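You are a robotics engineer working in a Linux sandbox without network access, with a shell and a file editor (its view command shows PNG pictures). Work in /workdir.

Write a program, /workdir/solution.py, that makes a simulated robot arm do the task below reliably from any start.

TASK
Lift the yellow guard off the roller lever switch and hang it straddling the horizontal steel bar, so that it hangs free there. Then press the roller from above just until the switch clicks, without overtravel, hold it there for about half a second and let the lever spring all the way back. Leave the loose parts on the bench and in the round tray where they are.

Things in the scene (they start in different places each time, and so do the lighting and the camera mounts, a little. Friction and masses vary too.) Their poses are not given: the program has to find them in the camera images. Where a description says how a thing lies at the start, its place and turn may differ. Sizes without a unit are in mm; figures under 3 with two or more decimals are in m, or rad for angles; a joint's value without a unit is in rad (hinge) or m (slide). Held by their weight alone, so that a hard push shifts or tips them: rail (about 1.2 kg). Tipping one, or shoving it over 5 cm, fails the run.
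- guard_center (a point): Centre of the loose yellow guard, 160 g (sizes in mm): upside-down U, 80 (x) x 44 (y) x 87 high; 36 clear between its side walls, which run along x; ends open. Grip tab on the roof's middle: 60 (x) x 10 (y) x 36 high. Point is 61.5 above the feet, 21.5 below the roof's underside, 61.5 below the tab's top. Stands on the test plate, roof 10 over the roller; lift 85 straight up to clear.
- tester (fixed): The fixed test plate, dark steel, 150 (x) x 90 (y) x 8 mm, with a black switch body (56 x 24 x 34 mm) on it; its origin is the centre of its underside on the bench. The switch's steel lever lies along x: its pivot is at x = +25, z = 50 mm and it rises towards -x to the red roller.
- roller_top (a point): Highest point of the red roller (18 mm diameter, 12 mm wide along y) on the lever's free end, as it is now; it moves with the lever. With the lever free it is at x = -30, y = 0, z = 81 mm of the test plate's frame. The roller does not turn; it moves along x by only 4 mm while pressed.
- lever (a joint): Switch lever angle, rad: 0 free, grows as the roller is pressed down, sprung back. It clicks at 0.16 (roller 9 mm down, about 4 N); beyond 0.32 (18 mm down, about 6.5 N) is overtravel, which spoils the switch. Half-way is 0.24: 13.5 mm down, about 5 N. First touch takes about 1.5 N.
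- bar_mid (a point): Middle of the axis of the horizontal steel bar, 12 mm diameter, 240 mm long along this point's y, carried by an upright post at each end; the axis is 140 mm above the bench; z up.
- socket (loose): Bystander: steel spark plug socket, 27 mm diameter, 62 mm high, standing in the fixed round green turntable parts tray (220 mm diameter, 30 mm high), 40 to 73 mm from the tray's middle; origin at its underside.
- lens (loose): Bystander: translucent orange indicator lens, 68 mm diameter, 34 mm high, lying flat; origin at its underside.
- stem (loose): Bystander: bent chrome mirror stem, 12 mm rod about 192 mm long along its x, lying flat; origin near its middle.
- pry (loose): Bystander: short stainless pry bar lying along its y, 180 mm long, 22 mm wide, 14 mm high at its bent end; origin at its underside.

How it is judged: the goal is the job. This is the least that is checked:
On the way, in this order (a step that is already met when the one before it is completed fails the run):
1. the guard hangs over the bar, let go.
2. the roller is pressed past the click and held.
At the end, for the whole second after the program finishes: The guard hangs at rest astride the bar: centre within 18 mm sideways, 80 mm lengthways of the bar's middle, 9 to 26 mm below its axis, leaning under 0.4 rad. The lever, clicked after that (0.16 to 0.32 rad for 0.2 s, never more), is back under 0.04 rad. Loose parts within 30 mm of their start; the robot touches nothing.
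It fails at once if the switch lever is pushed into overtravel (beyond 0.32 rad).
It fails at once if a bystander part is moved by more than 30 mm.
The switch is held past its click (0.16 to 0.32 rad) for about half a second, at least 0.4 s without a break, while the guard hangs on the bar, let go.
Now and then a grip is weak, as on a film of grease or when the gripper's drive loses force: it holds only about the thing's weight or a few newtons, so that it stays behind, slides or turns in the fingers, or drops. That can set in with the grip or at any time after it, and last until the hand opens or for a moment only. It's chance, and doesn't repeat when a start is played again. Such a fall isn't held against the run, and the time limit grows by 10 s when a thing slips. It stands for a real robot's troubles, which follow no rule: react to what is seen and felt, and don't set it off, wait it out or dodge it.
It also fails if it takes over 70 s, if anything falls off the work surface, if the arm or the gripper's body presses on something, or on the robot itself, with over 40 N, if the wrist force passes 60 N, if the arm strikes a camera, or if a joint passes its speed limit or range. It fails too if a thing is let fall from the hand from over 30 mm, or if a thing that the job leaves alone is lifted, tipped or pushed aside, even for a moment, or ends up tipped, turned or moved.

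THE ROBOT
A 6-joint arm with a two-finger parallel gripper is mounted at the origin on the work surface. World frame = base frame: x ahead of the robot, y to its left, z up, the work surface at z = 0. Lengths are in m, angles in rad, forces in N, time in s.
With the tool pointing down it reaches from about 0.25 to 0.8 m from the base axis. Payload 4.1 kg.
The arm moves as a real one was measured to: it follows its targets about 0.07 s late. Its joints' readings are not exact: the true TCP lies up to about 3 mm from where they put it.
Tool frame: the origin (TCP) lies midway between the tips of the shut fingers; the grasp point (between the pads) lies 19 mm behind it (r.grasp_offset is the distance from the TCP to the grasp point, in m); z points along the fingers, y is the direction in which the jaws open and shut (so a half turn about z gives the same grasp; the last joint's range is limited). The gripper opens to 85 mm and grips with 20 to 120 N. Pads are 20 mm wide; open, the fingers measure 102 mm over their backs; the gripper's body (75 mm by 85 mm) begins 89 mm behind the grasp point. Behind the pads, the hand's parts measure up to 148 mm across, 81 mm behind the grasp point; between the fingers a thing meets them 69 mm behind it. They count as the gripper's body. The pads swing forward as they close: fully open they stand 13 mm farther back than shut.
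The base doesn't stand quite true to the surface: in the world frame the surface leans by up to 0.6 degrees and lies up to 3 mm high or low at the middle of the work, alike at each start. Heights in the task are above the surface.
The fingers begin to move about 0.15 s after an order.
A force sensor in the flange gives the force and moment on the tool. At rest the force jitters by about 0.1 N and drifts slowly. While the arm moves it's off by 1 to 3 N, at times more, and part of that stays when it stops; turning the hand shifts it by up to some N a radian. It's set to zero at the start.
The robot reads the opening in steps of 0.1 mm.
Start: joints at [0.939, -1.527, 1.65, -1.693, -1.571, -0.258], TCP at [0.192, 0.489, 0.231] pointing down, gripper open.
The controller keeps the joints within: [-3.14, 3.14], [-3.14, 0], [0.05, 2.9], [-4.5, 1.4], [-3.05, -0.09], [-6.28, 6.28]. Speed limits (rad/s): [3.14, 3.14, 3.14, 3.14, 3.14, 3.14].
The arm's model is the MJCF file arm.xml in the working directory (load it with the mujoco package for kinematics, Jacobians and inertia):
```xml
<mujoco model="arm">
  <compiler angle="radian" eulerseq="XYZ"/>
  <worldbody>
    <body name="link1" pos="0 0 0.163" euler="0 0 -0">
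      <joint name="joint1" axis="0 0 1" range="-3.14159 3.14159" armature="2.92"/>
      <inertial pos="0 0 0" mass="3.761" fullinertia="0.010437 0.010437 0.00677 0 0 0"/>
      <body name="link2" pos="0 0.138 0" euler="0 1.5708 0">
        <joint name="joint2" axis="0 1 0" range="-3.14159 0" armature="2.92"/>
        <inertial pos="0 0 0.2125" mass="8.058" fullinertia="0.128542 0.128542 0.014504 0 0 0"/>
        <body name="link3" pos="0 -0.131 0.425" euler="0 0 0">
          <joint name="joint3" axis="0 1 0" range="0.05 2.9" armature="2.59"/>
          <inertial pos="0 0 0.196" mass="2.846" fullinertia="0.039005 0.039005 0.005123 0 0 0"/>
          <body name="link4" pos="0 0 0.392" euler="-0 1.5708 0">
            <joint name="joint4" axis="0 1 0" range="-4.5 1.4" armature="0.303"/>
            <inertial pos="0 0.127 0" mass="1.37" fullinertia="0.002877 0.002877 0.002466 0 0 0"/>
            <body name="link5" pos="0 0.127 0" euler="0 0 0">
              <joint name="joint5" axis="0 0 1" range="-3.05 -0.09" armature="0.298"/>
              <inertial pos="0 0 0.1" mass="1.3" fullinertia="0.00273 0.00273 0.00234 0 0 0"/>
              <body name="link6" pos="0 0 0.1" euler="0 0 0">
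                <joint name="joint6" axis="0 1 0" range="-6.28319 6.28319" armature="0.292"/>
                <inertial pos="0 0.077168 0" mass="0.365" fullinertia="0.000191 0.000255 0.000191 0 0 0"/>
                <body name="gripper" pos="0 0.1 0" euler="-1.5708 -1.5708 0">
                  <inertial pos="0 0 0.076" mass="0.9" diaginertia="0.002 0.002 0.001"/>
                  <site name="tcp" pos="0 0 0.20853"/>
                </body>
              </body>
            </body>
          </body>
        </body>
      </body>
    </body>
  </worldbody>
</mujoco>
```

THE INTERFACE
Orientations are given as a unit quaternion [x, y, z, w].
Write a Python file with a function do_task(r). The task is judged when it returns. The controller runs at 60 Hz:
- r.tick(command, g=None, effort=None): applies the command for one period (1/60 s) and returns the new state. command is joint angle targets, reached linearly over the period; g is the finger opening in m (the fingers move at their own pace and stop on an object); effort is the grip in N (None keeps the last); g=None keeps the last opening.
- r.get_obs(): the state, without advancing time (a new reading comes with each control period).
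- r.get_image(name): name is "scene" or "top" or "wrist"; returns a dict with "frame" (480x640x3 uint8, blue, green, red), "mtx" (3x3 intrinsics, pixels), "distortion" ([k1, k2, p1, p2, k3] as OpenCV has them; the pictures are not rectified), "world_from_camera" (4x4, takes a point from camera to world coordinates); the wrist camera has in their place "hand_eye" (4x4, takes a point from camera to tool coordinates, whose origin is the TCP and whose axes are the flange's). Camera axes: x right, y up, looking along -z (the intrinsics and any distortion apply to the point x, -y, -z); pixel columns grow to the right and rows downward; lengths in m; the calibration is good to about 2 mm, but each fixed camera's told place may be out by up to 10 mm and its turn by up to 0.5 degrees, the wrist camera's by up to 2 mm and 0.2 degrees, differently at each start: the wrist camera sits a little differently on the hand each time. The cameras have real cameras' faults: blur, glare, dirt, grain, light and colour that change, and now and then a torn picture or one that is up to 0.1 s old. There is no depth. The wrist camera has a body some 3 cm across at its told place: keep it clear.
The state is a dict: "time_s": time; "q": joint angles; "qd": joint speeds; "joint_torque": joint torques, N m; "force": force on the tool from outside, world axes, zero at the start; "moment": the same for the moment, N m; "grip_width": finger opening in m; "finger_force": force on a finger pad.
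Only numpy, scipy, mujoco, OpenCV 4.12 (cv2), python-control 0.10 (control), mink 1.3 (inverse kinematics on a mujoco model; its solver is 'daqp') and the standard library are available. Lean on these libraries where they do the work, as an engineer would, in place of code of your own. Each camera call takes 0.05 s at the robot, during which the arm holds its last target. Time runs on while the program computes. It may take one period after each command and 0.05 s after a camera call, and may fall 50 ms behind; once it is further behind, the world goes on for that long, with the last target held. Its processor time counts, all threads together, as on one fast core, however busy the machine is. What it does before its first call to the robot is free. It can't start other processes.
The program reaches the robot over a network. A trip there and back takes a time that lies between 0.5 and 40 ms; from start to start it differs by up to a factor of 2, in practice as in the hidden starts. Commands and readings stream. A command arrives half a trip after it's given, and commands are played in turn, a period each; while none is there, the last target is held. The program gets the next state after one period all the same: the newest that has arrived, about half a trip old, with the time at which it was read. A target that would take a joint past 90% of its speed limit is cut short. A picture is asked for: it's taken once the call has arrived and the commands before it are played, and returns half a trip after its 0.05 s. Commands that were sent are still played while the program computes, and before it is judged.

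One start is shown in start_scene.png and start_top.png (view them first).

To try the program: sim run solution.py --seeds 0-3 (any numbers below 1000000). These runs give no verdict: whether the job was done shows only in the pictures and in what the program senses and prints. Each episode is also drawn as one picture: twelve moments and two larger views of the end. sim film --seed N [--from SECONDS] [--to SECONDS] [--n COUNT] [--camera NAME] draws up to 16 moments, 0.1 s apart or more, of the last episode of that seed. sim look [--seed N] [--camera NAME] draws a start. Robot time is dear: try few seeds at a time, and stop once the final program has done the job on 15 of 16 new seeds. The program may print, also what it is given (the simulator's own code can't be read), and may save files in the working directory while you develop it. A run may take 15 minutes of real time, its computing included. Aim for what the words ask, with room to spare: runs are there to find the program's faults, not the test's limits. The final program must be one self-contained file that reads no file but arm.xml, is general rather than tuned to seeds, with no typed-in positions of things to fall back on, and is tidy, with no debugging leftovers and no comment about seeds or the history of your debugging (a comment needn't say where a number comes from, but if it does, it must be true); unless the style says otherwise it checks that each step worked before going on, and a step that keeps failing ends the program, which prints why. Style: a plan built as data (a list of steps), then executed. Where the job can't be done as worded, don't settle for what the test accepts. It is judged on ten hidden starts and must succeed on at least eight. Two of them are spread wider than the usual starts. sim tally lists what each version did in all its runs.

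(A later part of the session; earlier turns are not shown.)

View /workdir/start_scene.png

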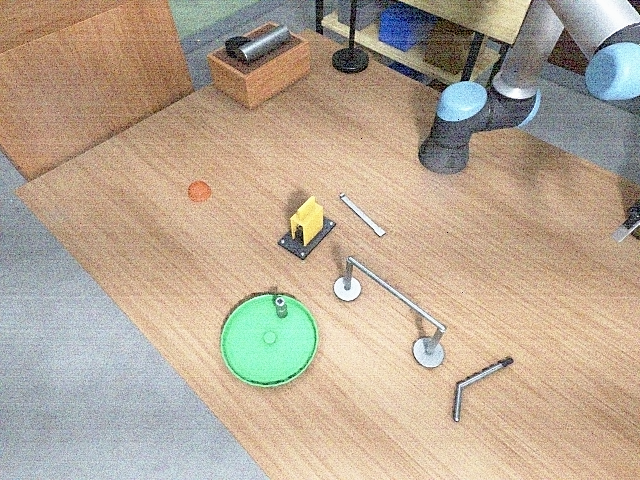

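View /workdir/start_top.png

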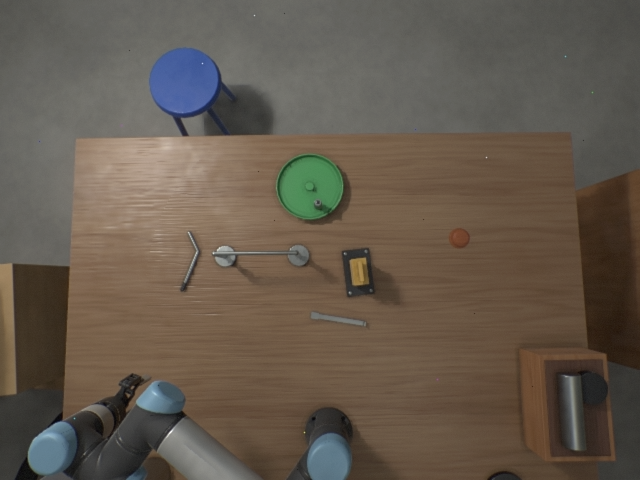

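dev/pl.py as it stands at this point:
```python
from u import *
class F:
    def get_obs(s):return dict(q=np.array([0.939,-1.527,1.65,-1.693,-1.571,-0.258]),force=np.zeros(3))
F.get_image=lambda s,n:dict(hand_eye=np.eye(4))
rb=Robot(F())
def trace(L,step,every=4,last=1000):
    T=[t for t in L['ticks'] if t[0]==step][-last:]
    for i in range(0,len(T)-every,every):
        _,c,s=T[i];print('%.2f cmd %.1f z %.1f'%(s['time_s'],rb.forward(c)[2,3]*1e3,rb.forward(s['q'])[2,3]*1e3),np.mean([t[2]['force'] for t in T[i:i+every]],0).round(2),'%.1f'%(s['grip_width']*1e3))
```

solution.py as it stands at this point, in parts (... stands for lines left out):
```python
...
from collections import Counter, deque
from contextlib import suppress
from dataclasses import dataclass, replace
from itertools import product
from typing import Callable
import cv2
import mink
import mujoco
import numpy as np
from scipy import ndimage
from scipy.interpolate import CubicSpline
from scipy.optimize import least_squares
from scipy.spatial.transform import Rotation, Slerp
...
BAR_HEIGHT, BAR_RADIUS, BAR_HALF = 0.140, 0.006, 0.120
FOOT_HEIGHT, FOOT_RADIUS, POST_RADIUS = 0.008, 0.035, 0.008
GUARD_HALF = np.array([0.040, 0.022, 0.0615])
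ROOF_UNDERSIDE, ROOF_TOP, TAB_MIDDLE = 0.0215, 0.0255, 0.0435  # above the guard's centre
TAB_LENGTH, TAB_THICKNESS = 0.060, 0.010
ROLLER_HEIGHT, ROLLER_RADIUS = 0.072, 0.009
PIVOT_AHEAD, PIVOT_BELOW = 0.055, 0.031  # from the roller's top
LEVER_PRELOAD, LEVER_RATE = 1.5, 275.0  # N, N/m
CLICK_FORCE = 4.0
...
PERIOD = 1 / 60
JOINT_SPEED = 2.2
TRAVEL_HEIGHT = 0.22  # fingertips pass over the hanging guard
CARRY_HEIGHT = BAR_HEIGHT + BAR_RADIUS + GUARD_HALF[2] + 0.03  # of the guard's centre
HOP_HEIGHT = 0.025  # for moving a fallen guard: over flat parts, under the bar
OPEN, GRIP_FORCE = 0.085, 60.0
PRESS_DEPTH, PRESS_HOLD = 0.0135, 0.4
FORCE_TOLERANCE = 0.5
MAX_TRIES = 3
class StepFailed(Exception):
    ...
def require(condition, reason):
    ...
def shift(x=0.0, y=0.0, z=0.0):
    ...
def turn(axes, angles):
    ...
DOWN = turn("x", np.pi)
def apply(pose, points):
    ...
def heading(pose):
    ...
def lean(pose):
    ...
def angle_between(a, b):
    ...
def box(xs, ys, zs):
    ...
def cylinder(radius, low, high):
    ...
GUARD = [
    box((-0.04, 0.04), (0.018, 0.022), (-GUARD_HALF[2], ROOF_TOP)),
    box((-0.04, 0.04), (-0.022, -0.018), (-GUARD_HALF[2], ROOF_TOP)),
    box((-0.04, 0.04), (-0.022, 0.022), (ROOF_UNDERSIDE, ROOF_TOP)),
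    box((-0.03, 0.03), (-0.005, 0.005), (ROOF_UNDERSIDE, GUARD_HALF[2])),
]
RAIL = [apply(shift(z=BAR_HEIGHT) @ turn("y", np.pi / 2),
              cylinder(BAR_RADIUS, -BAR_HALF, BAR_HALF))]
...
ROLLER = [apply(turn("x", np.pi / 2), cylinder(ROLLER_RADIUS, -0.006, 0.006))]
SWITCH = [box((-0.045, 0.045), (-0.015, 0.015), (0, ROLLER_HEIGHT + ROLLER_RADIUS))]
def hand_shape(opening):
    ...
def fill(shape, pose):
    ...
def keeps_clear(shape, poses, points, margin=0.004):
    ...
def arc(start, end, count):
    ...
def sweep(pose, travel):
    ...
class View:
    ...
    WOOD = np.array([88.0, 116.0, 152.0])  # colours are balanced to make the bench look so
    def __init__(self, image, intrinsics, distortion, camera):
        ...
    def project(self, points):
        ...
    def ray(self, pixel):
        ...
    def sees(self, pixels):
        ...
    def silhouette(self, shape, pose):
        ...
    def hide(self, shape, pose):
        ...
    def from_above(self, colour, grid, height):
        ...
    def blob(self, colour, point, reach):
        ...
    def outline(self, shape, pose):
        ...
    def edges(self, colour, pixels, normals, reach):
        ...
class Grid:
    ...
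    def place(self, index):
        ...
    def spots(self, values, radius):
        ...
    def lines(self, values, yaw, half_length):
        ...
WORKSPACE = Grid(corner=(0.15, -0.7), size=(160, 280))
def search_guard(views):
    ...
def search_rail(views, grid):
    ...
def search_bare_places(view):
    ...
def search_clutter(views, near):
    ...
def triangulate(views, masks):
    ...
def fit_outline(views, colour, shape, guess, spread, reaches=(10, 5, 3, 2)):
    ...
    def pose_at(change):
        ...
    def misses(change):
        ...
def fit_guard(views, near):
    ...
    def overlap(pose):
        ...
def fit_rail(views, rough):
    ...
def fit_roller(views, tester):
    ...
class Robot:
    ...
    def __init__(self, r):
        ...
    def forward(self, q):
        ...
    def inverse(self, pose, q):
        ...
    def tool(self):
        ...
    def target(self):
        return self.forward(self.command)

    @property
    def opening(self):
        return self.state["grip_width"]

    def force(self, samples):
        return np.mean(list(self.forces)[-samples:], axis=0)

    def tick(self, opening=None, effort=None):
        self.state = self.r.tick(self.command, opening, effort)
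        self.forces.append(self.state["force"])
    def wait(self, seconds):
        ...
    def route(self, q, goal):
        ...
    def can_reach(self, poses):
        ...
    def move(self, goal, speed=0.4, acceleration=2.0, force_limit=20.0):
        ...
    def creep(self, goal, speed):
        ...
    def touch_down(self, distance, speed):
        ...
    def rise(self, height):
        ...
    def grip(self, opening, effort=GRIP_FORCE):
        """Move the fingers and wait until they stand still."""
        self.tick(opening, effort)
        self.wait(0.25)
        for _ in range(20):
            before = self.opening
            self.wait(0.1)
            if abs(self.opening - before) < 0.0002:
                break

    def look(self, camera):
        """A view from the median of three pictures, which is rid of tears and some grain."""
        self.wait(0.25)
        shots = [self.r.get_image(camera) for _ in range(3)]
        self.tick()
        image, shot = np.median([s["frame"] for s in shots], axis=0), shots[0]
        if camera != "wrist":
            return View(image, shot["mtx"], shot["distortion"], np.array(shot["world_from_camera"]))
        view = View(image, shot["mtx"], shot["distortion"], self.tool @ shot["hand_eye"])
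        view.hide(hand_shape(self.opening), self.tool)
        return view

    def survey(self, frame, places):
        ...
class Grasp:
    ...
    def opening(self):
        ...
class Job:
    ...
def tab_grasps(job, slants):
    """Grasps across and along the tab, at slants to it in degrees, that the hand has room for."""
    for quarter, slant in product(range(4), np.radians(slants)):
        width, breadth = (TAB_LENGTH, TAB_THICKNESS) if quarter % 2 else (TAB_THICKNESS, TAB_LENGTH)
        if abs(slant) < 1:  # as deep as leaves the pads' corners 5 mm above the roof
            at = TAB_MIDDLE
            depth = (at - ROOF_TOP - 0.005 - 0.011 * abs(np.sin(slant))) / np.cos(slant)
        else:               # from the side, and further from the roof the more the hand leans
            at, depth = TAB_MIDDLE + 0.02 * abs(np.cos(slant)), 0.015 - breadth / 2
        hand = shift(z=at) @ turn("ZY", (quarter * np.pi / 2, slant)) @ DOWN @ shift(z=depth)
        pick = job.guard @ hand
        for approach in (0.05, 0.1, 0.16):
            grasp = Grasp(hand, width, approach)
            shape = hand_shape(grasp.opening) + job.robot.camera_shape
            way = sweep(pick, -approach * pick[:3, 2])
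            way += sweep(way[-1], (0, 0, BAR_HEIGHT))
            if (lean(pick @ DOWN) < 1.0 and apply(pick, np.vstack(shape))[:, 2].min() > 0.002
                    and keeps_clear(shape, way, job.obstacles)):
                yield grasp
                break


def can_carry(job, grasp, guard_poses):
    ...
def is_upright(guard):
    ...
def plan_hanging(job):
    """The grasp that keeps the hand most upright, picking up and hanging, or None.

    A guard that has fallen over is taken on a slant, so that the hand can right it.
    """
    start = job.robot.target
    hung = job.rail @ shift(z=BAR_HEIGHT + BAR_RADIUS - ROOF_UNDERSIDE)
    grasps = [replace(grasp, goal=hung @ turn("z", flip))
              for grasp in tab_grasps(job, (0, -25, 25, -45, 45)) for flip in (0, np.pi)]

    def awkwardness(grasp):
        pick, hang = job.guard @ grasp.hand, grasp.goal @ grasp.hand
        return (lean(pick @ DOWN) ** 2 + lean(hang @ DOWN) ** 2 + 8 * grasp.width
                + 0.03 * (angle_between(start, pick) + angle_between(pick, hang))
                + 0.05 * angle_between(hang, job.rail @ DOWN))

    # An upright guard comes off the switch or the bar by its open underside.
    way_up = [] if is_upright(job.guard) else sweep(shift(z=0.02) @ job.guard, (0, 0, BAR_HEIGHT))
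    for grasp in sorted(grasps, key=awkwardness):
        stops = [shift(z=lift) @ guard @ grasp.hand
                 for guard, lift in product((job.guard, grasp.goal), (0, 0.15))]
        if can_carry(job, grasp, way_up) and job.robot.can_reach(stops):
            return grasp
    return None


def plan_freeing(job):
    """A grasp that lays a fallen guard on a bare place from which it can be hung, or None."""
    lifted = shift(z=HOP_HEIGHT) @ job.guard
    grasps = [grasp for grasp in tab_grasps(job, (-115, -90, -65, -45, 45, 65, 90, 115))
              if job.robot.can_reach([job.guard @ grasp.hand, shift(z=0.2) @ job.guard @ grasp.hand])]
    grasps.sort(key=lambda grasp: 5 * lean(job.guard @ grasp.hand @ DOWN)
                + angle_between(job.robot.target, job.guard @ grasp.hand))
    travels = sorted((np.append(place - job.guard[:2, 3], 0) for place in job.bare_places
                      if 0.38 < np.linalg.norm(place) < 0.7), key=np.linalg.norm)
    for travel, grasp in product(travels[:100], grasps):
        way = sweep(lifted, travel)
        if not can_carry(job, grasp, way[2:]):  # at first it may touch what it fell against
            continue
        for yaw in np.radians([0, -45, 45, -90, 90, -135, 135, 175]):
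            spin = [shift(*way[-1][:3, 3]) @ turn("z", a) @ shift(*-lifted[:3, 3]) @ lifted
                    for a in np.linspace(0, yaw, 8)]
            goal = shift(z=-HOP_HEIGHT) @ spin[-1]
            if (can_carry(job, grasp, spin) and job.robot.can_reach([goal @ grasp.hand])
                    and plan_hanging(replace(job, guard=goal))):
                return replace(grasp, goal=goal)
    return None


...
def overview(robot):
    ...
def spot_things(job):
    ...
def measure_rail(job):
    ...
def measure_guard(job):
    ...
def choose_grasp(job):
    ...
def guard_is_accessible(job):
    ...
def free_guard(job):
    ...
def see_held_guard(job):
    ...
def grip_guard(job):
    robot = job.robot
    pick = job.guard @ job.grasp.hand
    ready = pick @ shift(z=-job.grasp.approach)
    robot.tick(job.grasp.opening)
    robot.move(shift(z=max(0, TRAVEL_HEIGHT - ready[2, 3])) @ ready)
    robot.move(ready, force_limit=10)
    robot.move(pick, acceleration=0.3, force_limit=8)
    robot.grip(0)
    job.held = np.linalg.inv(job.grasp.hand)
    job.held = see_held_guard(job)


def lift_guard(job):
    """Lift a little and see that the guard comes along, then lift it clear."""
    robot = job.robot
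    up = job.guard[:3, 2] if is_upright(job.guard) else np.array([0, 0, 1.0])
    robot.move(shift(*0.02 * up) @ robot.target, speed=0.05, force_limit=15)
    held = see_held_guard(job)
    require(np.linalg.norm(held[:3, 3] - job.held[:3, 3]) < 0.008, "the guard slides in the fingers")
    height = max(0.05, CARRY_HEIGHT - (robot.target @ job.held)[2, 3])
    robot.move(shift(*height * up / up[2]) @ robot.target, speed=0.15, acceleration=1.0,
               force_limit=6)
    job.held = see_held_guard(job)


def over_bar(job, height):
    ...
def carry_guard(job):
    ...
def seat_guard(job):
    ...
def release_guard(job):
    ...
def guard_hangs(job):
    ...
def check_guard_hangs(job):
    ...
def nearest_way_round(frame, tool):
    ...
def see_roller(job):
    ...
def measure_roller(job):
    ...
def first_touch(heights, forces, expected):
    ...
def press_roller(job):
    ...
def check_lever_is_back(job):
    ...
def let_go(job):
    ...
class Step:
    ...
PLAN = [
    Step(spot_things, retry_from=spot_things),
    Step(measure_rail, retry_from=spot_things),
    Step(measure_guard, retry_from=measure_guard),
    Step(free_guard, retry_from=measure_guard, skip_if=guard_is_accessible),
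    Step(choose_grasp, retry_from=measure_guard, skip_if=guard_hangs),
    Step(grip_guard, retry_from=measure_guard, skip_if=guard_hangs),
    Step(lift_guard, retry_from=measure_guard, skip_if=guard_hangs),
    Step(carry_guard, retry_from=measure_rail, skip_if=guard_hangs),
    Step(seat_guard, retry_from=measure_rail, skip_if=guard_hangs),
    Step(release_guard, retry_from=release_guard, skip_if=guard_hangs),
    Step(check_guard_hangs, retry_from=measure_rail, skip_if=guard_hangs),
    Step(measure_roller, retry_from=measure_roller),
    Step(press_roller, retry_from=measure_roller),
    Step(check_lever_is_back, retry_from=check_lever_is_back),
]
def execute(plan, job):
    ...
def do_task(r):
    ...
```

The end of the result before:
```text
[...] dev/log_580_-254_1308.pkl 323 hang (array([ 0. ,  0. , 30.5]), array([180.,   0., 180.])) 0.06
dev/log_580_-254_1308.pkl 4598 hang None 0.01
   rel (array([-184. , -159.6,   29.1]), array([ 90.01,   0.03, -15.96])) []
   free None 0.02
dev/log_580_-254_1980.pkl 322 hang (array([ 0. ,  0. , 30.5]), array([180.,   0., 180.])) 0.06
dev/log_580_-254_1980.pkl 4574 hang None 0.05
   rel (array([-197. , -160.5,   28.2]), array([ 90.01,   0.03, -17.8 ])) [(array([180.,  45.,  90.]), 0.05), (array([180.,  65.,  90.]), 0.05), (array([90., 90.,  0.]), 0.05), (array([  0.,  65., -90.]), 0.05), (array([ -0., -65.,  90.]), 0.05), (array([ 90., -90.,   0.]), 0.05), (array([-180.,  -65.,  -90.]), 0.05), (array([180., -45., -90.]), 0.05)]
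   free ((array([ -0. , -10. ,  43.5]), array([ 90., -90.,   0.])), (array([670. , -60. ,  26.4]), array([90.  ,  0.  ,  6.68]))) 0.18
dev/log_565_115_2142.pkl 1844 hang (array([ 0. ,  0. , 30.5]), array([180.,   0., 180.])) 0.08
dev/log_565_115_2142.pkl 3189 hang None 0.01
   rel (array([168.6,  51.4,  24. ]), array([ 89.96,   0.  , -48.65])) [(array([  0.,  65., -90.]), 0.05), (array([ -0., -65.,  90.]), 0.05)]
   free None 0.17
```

```bash
cd /workdir; (cat solution.py dev/hook.py dev/drop.py; echo "_STEP,_AT='carry_guard',17") > dev/run_drop.py; sim run dev/run_drop.py --seeds 10-11;  (cat solution.py dev/hook.py dev/drop.py; echo "_STEP,_AT='lift_guard',52") > dev/run_drop.py; sim run dev/run_drop.py --seeds 7
```

```text
seed 10: ran (73.76 s, 3.75 s of it while the program computed)
  peaks (forces smoothed over 0.04 s; joint_speed as a share of its limit): {'wrist_N': 34.66, 'joint_speed': 0.69}
  printed:
      1.3 s  spot_things done
          fit [ 501.  -291.6   -4.1] [ -0.   -0.1 105.8] m 0.75
      5.9 s  measure_rail done
          fit [612.1 242.7  68.7] [-0.   0.  -1.1] m 0.92
     10.6 s  measure_guard done
     10.6 s  choose_grasp done
          held [ 1.3 -1.6 30.3] [-180.    0.    0.] m 0.78 w 9.6 ff 9
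     14.2 s  grip_guard done
          held [ 0.5 -1.7 49.2] [-180.    0.    0.] m 0.87 w 9.4 ff 9
     15.1 s  lift_guard failed: the guard slides in the fingers
          fit [612.  244.   68.9] [ 0.   0.  -1.1] m 0.92
     23.1 s  measure_guard done
     23.1 s  choose_grasp done
          held [ 1.6 -1.5 30.2] [-180.    0.    0.] m 0.80 w 7.0 ff 61
     26.6 s  grip_guard done
          held [ 0.3 -1.6 30.5] [-180.    0.    0.] m 0.80 w 7.0 ff 61
          held [-0.  -1.6 31. ] [-180.    0.    0.] m 0.83 w 7.0 ff 61
     29.0 s  lift_guard done
     31.4 s  carry_guard failed: the tab is not between the fingers
          fit [ 501.1 -291.5   -4. ] [ -0.   -0.2 105.9] m 0.74
     36.4 s  measure_rail done
          fit [613.3 -20.1  23.2] [-90.    0.  135.6] m 0.85
     41.3 s  measure_guard done
          held [41.5 -1.5 -8.6] [ 90.   0. -90.] m 1.00 w 57.9 ff 29
     45.9 s  free_guard failed: the hand met something on its way
          fit [613.1 -19.   23.2] [-90.    0.  135.2] m 0.89
     52.9 s  measure_guard done
          held [41.1 -0.6 -8.8] [ 90.   0. -90.] m 0.98 w 55.5 ff 63
     57.4 s  free_guard failed: the hand met something on its way
          fit [613.  -18.5  23. ] [-90.    0.  134.1] m 0.89
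     64.3 s  measure_guard done
          held [41.  -0.6 -9.1] [ 90.   0. -90.] m 0.98 w 55.5 ff 62
     68.7 s  free_guard failed: the hand met something on its way
    giving up: free_guard failed 3 times: the hand met something on its way
    dev/log_610_245_3507.pkl
seed 11: stopped at 70.00 s: out of time (70.0 s, 3.1 s of it while the program computed)
  peaks (forces smoothed over 0.04 s; joint_speed as a share of its limit): {'wrist_N': 6.31, 'joint_speed': 0.69}
  printed:
      1.2 s  spot_things done
          fit [ 473.3 -268.    -4. ] [-0.1 -0.3 72.8] m 0.69
      5.6 s  measure_rail done
          fit [501.8 274.6  68.1] [  0.    0.  171.7] m 0.82
      9.8 s  measure_guard done
      9.8 s  choose_grasp done
          held [-1.1  0.3 30.3] [180.   0. 180.] m 0.76 w 7.0 ff 61
     13.3 s  grip_guard done
          held [-1.3  0.3 30.4] [180.   0. 180.] m 0.80 w 7.0 ff 61
          held [-1.7  0.3 31.8] [180.   0. 180.] m 0.85 w 7.0 ff 61
     15.7 s  lift_guard done
     17.8 s  carry_guard failed: the tab is not between the fingers
          fit [ 473.5 -267.6   -4.5] [-0.  -0.4 72.8] m 0.71
     22.6 s  measure_rail done
          fit [516.9  67.4  24.7] [90.   0.  41.7] m 0.83
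     26.8 s  measure_guard done
     26.8 s  choose_grasp done
          held [-30.9  -0.   22.9] [-135.    0.  -90.] m 0.75 w 55.2 ff 65
     30.7 s  grip_guard done
          held [-32.2  -0.    7. ] [-135.    0.  -90.] m 1.00 w 55.2 ff 65
     31.6 s  lift_guard failed: the guard slides in the fingers
          fit [515.4  66.6  26.3] [90.  -0.  39.9] m 0.71
     39.6 s  measure_guard done
     39.6 s  choose_grasp done
          held [-34.2   0.   20.2] [-135.    0.  -90.] m 0.93 w 55.0 ff 64
     43.5 s  grip_guard done
          held [-34.8   0.   21.1] [-135.    0.  -90.] m 0.91 w 55.0 ff 64
          held [-34.2   0.   21.6] [-135.    0.  -90.] m 0.71 w 55.0 ff 64
     46.1 s  lift_guard done
     48.6 s  carry_guard failed: the guard is not seen in the hand
          fit [ 473.5 -268.    -3.8] [-0.  -0.3 73. ] m 0.51
     61.0 s  measure_rail done
          fit [ 477.9 -265.5  141.3] [-100.9   81.    20.6] m 0.19
     65.2 s  measure_guard failed: the guard's outline does not match the pictures
    dev/log_490_270_3535.pkl
seed 10 drawn, picture: /workdir/pics/film_17_10.png
seed 11 drawn, picture: /workdir/pics/film_17_11.png
2 run
seed 7: ran (49.41 s, 1.96 s of it while the program computed)
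  peaks (forces smoothed over 0.04 s; joint_speed as a share of its limit): {'wrist_N': 10.09, 'joint_speed': 0.69}
  printed:
      1.2 s  spot_things done
          fit [551.5 289.4   1.3] [ -0.   -0.  104.7] m 0.87
      4.8 s  measure_rail done
          fit [ 440.1 -209.9   66.7] [  0.    0.  171.9] m 0.92
      8.8 s  measure_guard done
      8.8 s  choose_grasp done
          held [-1.  -0.9 32.8] [180.   0. 180.] m 0.79 w 7.0 ff 62
     12.4 s  grip_guard done
          held [-0.9 -0.8 32.1] [180.   0. 180.] m 0.81 w 7.0 ff 61
     14.3 s  lift_guard failed: the tab is not between the fingers
          fit [ 437.3 -206.4   67. ] [  0.    0.  171.3] m 0.92
     20.2 s  measure_guard done
     20.2 s  choose_grasp done
          held [-0.9 -0.9 33.4] [180.   0. 180.] m 0.79 w 6.9 ff 62
     23.7 s  grip_guard done
          held [-1.2 -0.8 32.8] [180.   0. 180.] m 0.81 w 6.9 ff 61
          held [-1.2 -0.8 31.3] [180.   0. 180.] m 0.80 w 6.9 ff 61
     26.0 s  lift_guard done
          held [-1.1 -0.5 31.8] [180.   0. 180.] m 0.93 w 6.9 ff 61
     28.3 s  carry_guard done
          held [-1.  -0.5 31.6] [180.   0. 180.] m 0.92 w 6.9 ff 61
          seat dz -1.5
     33.1 s  seat_guard done
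     34.5 s  release_guard done
          fit [ -0.7  -0.  123.6] [  0.3  -4.  180. ] m 0.89
     36.5 s  check_guard_hangs done
          fit [ 411.3 -206.6   71. ] [ 0.   0.  -8.1] m 0.92
     39.8 s  measure_roller done
          touch-vision -1.0 mm
    the lever's spring pushed back with 4.9 N
     45.0 s  press_roller done
          fit [ 411.3 -206.6   70.8] [ 0.   0.  -8.1] m 0.94
     48.0 s  check_lever_is_back done
    dev/log_435_-204_2454.pkl
seed 7 drawn, picture: /workdir/pics/film_18_7.png
1 run
```

```bash
cd /workdir; sim film --seed 10 --from 44.4 --to 46.2 --n 8 --camera wrist; cp $(ls -t pics/*|head -1) dev/f.png; python -c "
import sys;sys.path.insert(0,'dev')
from pl import *
L,V=load('dev/log_610_245_3507.pkl');S=dict(L['steps'])
trace(L,'free_guard',4,130)
I=[v.raw for v in V if v.step=='free_guard'][:1]
L,V=load('dev/log_490_270_3535.pkl')
I+=[v.raw for v in V if 30<v.t<31 or 47<v.t<48.7]
cv2.imwrite('dev/m.png',np.hstack(I))"
```

View /workdir/dev/m.png

```text
picture: /workdir/pics/part_2_10.png
69.47 cmd 13.0 z 13.1 [0.72 1.15 0.21] 73.5
69.53 cmd 13.0 z 13.0 [0.63 1.19 0.06] 74.0
69.60 cmd 13.0 z 13.0 [0.72 1.07 0.19] 74.0
69.67 cmd 13.4 z 13.0 [ 0.79  1.16 -0.06] 74.0
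69.73 cmd 17.0 z 13.3 [ 0.9   1.43 -1.14] 74.0
69.80 cmd 25.2 z 15.7 [ 0.92  1.18 -1.71] 74.0
69.87 cmd 36.5 z 22.4 [ 0.23  1.46 -0.89] 74.0
69.93 cmd 48.2 z 32.8 [ 0.41  0.81 -0.06] 74.0
70.00 cmd 57.4 z 44.7 [0.06 0.96 0.64] 74.0
70.07 cmd 62.1 z 54.9 [0.3  1.   0.45] 74.0
70.13 cmd 63.0 z 61.1 [0.94 0.98 0.8 ] 74.0
70.20 cmd 64.3 z 63.2 [ 0.66  0.7  -0.37] 74.0
70.27 cmd 71.5 z 64.0 [ 0.44  0.8  -1.5 ] 74.0
70.33 cmd 87.1 z 69.0 [-0.14  0.75 -2.36] 74.0
70.40 cmd 110.2 z 81.8 [ 0.65  0.7  -1.61] 74.0
70.47 cmd 137.9 z 102.7 [ 0.18  0.74 -0.4 ] 74.0
70.53 cmd 166.1 z 129.3 [-0.43  1.31 -0.43] 74.0
70.60 cmd 190.7 z 157.8 [-0.12  1.15  0.56] 74.0
70.67 cmd 208.4 z 183.9 [-0.36  0.58  1.58] 74.0
70.73 cmd 217.6 z 203.9 [0.49 1.4  2.27] 74.0
70.80 cmd 220.0 z 215.8 [-0.05  0.87  1.9 ] 74.0
70.87 cmd 220.0 z 220.0 [0.7  1.   0.58] 74.0
70.93 cmd 220.0 z 220.4 [ 0.6   1.09 -0.19] 74.0
71.00 cmd 220.0 z 220.1 [ 0.54  1.19 -0.05] 74.0
71.07 cmd 220.0 z 220.1 [ 0.53  1.14 -0.06] 74.0
71.37 cmd 220.0 z 220.0 [ 0.55  1.06 -0.06] 74.0
71.43 cmd 220.0 z 220.0 [ 0.54  1.24 -0.07] 74.0
71.50 cmd 220.0 z 220.0 [ 0.4   1.14 -0.06] 74.0
71.57 cmd 220.0 z 220.0 [ 0.41  1.18 -0.08] 74.0
71.87 cmd 220.0 z 220.0 [ 0.52  1.27 -0.03] 74.0
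71.93 cmd 220.0 z 220.0 [ 0.54  1.24 -0.09] 74.0
72.00 cmd 220.0 z 220.0 [ 0.48  1.25 -0.04] 74.0
```

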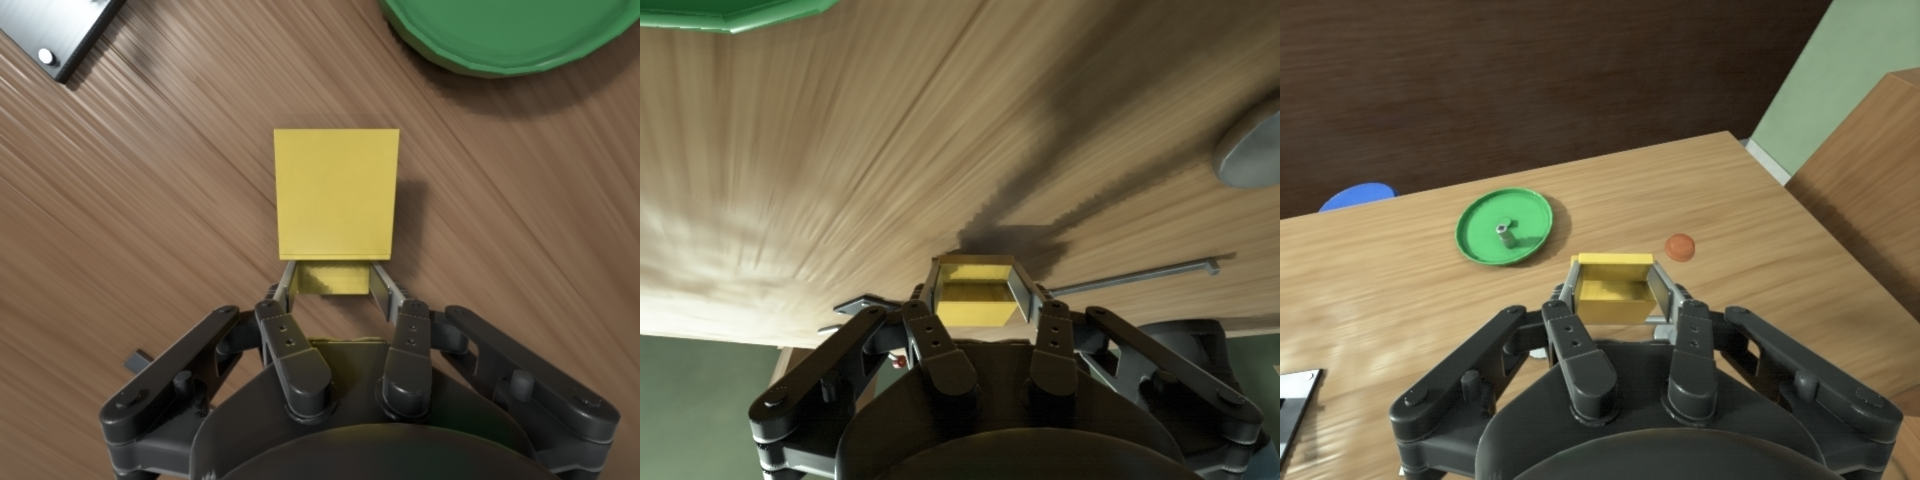

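```bash
cd /workdir; python -c "
import sys;sys.path.insert(0,'dev')
from pl import *
L=pickle.load(open('dev/log_610_245_3507.pkl','rb'))
for a,b,k in((13.2,18.5,10),(44.6,46,4),(56.2,57.5,4)):
  for st,c,s in [t for t in L['ticks'] if a<t[2]['time_s']<b][::k]:print(st,'%.2f z %.1f'%(s['time_s'],rb.forward(s['q'])[2,3]*1e3),s['force'].round(1),'%.1f %.0f'%(s['grip_width']*1e3,s['finger_force']))
"
```

```text
grip_guard 13.22 z 99.2 [2.4 2.4 0.5] 45.0 0
grip_guard 13.38 z 99.3 [2.6 2.7 0.3] 30.4 0
grip_guard 13.55 z 99.3 [2.8 4.  0.8] 7.0 61
grip_guard 13.72 z 99.4 [ 2.7  2.8 -0.3] 7.0 61
grip_guard 13.88 z 99.2 [2.5 2.5 0.4] 9.6 9
lift_guard 14.28 z 99.4 [ 2.7  2.6 -0.5] 9.6 9
lift_guard 14.45 z 108.0 [ 2.3  1.9 -1.2] 9.6 7
lift_guard 14.62 z 118.8 [ 2.8  2.3 -1. ] 9.4 8
lift_guard 14.78 z 119.3 [ 2.8  2.4 -0.2] 9.4 9
lift_guard 15.18 z 119.3 [2.8 2.3 0. ] 9.4 9
lift_guard 15.34 z 119.3 [2.4 2.2 0.9] 9.4 9
lift_guard 15.51 z 116.4 [2.7 2.4 0.9] 9.4 9
lift_guard 15.68 z 113.1 [2.6 1.8 1.4] 9.4 10
lift_guard 15.84 z 109.7 [2.8 2.  1. ] 9.4 11
lift_guard 16.01 z 106.4 [2.7 1.9 1.6] 9.5 9
lift_guard 16.18 z 103.1 [2.5 1.9 1. ] 9.5 9
lift_guard 16.34 z 99.7 [2.9 2.2 0.7] 9.6 9
lift_guard 16.51 z 96.4 [2.7 2.4 1. ] 9.6 9
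lift_guard 16.68 z 96.9 [2.6 2.6 0.5] 9.9 2
lift_guard 16.84 z 97.0 [2.6 2.1 0.8] 9.8 7
lift_guard 17.01 z 96.9 [2.6 2.6 0.2] 29.4 0
lift_guard 17.18 z 96.9 [2.4 2.4 0.3] 45.0 0
lift_guard 17.34 z 97.0 [ 2.5  2.3 -0.1] 45.0 0
lift_guard 17.51 z 106.2 [ 3.2  3.2 -1.7] 45.0 0
lift_guard 17.68 z 134.1 [ 1.1  2.1 -0.2] 45.0 0
lift_guard 17.84 z 147.1 [3.1 2.6 0.1] 45.0 0
lift_guard 18.01 z 160.4 [ 3.   2.4 -2.1] 45.0 0
lift_guard 18.18 z 204.9 [2.3 2.1 1.4] 45.0 0
lift_guard 18.34 z 220.5 [2.6 2.5 0.1] 45.0 0
free_guard 44.61 z 13.2 [-2.3  3.4  8.2] 59.4 8
free_guard 44.67 z 14.0 [-1.5  2.1 11.7] 55.5 63
free_guard 44.74 z 14.1 [-1.1  1.5 11.1] 55.5 63
free_guard 44.81 z 13.9 [1.3 0.6 5. ] 55.4 63
free_guard 44.88 z 13.7 [0.7 1.1 0.5] 57.2 40
free_guard 44.94 z 13.5 [0.4 0.9 2.8] 58.4 23
free_guard 45.01 z 13.5 [0.5 0.9 2.9] 58.4 23
free_guard 45.31 z 13.5 [0.3 0.8 3.4] 57.9 29
free_guard 45.38 z 13.6 [1.1 1.  1.7] 57.9 29
free_guard 45.44 z 15.1 [ 0.6  1.  -2.7] 57.9 30
free_guard 45.51 z 21.5 [ 1.5  0.6 -4.1] 54.8 70
free_guard 45.58 z 30.0 [0.8 1.2 4.1] 54.8 71
free_guard 45.64 z 27.5 [0.7 1.1 0.9] 54.8 71
free_guard 45.71 z 18.9 [-0.2  0.6 -0.1] 54.8 71
free_guard 45.77 z 14.6 [-7.4  1.6 35. ] 54.8 74
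free_guard 45.84 z 14.8 [-5.9  1.8 27.6] 54.8 74
free_guard 45.91 z 14.9 [-5.5  1.4 25.4] 54.8 73
free_guard 45.98 z 14.9 [-5.   1.5 24.7] 54.8 73
free_guard 56.22 z 13.2 [ 1.7 -1.7  1.6] 61.9 0
free_guard 56.28 z 14.0 [-1.6  2.9 13.6] 55.5 63
free_guard 56.35 z 14.1 [-0.9  1.5 11.1] 55.5 63
free_guard 56.42 z 14.0 [-0.8  1.5 11. ] 55.5 63
free_guard 56.48 z 14.1 [-1.   1.3 11.1] 55.5 63
free_guard 56.55 z 14.0 [-0.7  1.4 11.2] 55.5 63
free_guard 56.62 z 14.1 [-0.9  1.5 10.9] 55.5 63
free_guard 56.92 z 14.1 [-1.   1.8 11.2] 55.5 63
free_guard 56.98 z 14.1 [-0.4  1.4 10.7] 55.5 63
free_guard 57.05 z 14.9 [ 1.   1.2 -2.9] 55.4 64
free_guard 57.12 z 17.4 [1.2 0.9 2.1] 55.4 64
free_guard 57.18 z 14.8 [ 0.5  1.3 -1.6] 55.4 64
free_guard 57.25 z 14.1 [-3.2  1.5 15.6] 55.4 65
free_guard 57.32 z 14.2 [-2.9  1.3 13.9] 55.4 65
free_guard 57.38 z 14.2 [-2.8  1.2 13.6] 55.4 65
free_guard 57.45 z 14.2 [-2.7  1.5 13.4] 55.4 65
```

```bash
cd /workdir; python - <<'E'
from dev.ed import *
rep("(0, -25, 25, -45, 45)","(0, 25, 45)")
rep("(-115, -90, -65, -45, 45, 65, 90, 115)","(45, 65, 90, 115)")
rep('''in degrees, that the hand has room for."""''','''in degrees, that the hand has room for.

    A positive slant puts the guard's body on the wrist camera's side of the fingers.
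    """''')
rep('''    job.held = np.linalg.inv(job.grasp.hand)
    job.held = see_held_guard(job)
''','''    job.held = np.linalg.inv(job.grasp.hand)
    # The pads swing forward as they close, so ease the guard off what it stands on.
    robot.move(shift(z=0.002) @ pick, force_limit=35)
    job.held = see_held_guard(job)
    require(robot.grips_firmly, "the grip is weak")
''')
rep('''    def force(self''','''    @property
    def grips_firmly(self):
        return self.state["finger_force"] > 0.6 * GRIP_FORCE

    def force(self''')
rep('''"the guard slides in the fingers")
''','''"the guard slides in the fingers")
    require(robot.grips_firmly, "the grip is weak")
''')
rep("speed=0.05, force_limit=15)","speed=0.05, force_limit=10)")
rep('''        self.wait(0.25)
        shots''','''        if camera == "wrist":
            self.wait(0.25)  # for the arm to settle
        shots''')
save()
E
(cat solution.py dev/hook.py dev/drop.py; echo "_STEP,_AT='carry_guard',17") > dev/run_drop.py; sim run dev/run_drop.py --seeds 10-11
```

```text
seed 10: stopped at 80.00 s: out of time (80.0 s, 3.43 s of it while the program computed)
  peaks (forces smoothed over 0.04 s; joint_speed as a share of its limit): {'wrist_N': 12.11, 'joint_speed': 0.69}
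  printed:
      0.8 s  spot_things done
          fit [ 501.  -291.7   -3.9] [ -0.   -0.1 105.8] m 0.68
      5.5 s  measure_rail done
          fit [612.  242.7  69. ] [ 0.   0.  -1.1] m 0.87
     10.2 s  measure_guard done
     10.2 s  choose_grasp done
          held [ 1.6 -1.5 30.7] [-180.    0.    0.] m 0.81 w 7.0 ff 61
     14.0 s  grip_guard done
          held [ 0.5 -1.8 52.4] [-180.    0.    0.] m 0.80 w 8.6 ff 17
     14.9 s  lift_guard failed: the guard slides in the fingers
          fit [610.9 244.1  68.8] [ 0.   0.  -1.1] m 0.90
     21.1 s  measure_guard done
     21.1 s  choose_grasp done
          held [ 1.1 -1.5 30.2] [-180.    0.    0.] m 0.83 w 7.0 ff 61
     24.8 s  grip_guard done
          held [ 0.4 -1.6 30.4] [-180.    0.    0.] m 0.80 w 7.0 ff 61
          held [ 0.3 -1.7 29.4] [-180.    0.    0.] m 0.83 w 7.0 ff 61
     27.2 s  lift_guard done
     29.6 s  carry_guard failed: the tab is not between the fingers
          fit [ 501.  -291.6   -3.9] [ -0.   -0.3 105.9] m 0.72
     34.1 s  measure_rail done
          fit [627.2 -54.4  23.2] [-90.   0. 133.] m 0.88
     39.0 s  measure_guard done
          held [41.3 -1.4 -7.1] [ 90.   0. -90.] m 1.00 w 59.1 ff 12
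     43.2 s  free_guard failed: the grip is weak
          fit [626.3 -53.3  23.1] [-90.    0.  132.9] m 0.85
     49.8 s  measure_guard done
          held [41.4 -0.6 -7.4] [ 90.  -0. -90.] m 0.97 w 55.4 ff 64
     61.4 s  free_guard done
     61.4 s  choose_grasp done
          held [29.4 -0.9 25.5] [135.   0. -90.] m 1.00 w 55.5 ff 66
     65.8 s  grip_guard done
          held [29.7 -1.1 25.5] [135.   0. -90.] m 0.92 w 55.5 ff 66
          held [28.8 -1.  27.2] [135.   0. -90.] m 1.00 w 55.5 ff 66
     68.5 s  lift_guard done
          held [29.  -0.7 27.6] [135.   0. -90.] m 1.00 w 55.5 ff 66
     72.0 s  carry_guard done
          held [29.6 -0.7 28.6] [135.   0. -90.] m 1.00 w 55.5 ff 66
          seat dz 1.2
     76.7 s  seat_guard done
     77.9 s  release_guard done
    dev/log_615_250_4003.pkl
seed 11: ran (67.54 s, 2.76 s of it while the program computed)
  peaks (forces smoothed over 0.04 s; joint_speed as a share of its limit): {'wrist_N': 9.7, 'joint_speed': 0.69}
  printed:
      0.7 s  spot_things done
          fit [ 473.3 -268.    -4. ] [-0.1 -0.2 72.8] m 0.68
      5.1 s  measure_rail done
          fit [501.8 274.6  68.2] [  0.    0.  171.7] m 0.81
      9.2 s  measure_guard done
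      9.2 s  choose_grasp done
          held [-1.1  0.3 31.1] [180.   0. 180.] m 0.78 w 7.0 ff 61
     13.0 s  grip_guard done
          held [-1.2  0.4 30.7] [180.   0. 180.] m 0.80 w 7.0 ff 61
          held [-1.7  0.3 32.1] [180.   0. 180.] m 0.83 w 7.0 ff 61
     15.3 s  lift_guard done
     17.4 s  carry_guard failed: the tab is not between the fingers
          fit [ 473.3 -267.7   -4.3] [-0.  -0.3 72.8] m 0.70
     21.8 s  measure_rail done
          fit [512.1  69.7  23.8] [90.   0.  42.6] m 0.83
     26.0 s  measure_guard done
     26.0 s  choose_grasp done
          held [28.1  1.5 27.8] [-135.    0.   90.] m 0.84 w 55.4 ff 65
     31.8 s  grip_guard done
          held [27.7  1.6 27.9] [-135.    0.   90.] m 0.87 w 55.4 ff 65
          held [27.7  1.9 29.5] [-135.    0.   90.] m 0.97 w 55.4 ff 65
     34.4 s  lift_guard done
          held [27.9  1.8 29. ] [-135.   -0.   90.] m 0.94 w 55.4 ff 65
     37.1 s  carry_guard done
          held [28.4  1.9 29.4] [-135.   -0.   90.] m 0.97 w 55.4 ff 65
          seat dz 3.2
     41.5 s  seat_guard done
     42.8 s  release_guard done
          fit [ -3.1  -4.9 102.3] [-1.7 -0.9  0.7] m 0.80
     46.0 s  check_guard_hangs failed: the guard does not hang squarely on the bar
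          fit [ 473.3 -268.3   -3.2] [-0.  -0.1 72.9] m 0.56
     47.9 s  measure_rail done
          fit [ 466.4 -268.2  119.7] [ 0.   0.  72.8] m 0.74
     55.0 s  measure_guard done
          fit [471.  280.9  71.9] [ 0.   0.  -8.3] m 0.92
     58.4 s  measure_roller done
          touch-vision 0.4 mm
    the lever's spring pushed back with 5.1 N
     63.3 s  press_roller done
          fit [471.1 281.   71.8] [ 0.   0.  -8.3] m 0.94
     66.1 s  check_lever_is_back done
    dev/log_490_270_3378.pkl
seed 10 drawn, picture: /workdir/pics/film_20_10.png
seed 11 drawn, picture: /workdir/pics/film_20_11.png
2 run
```

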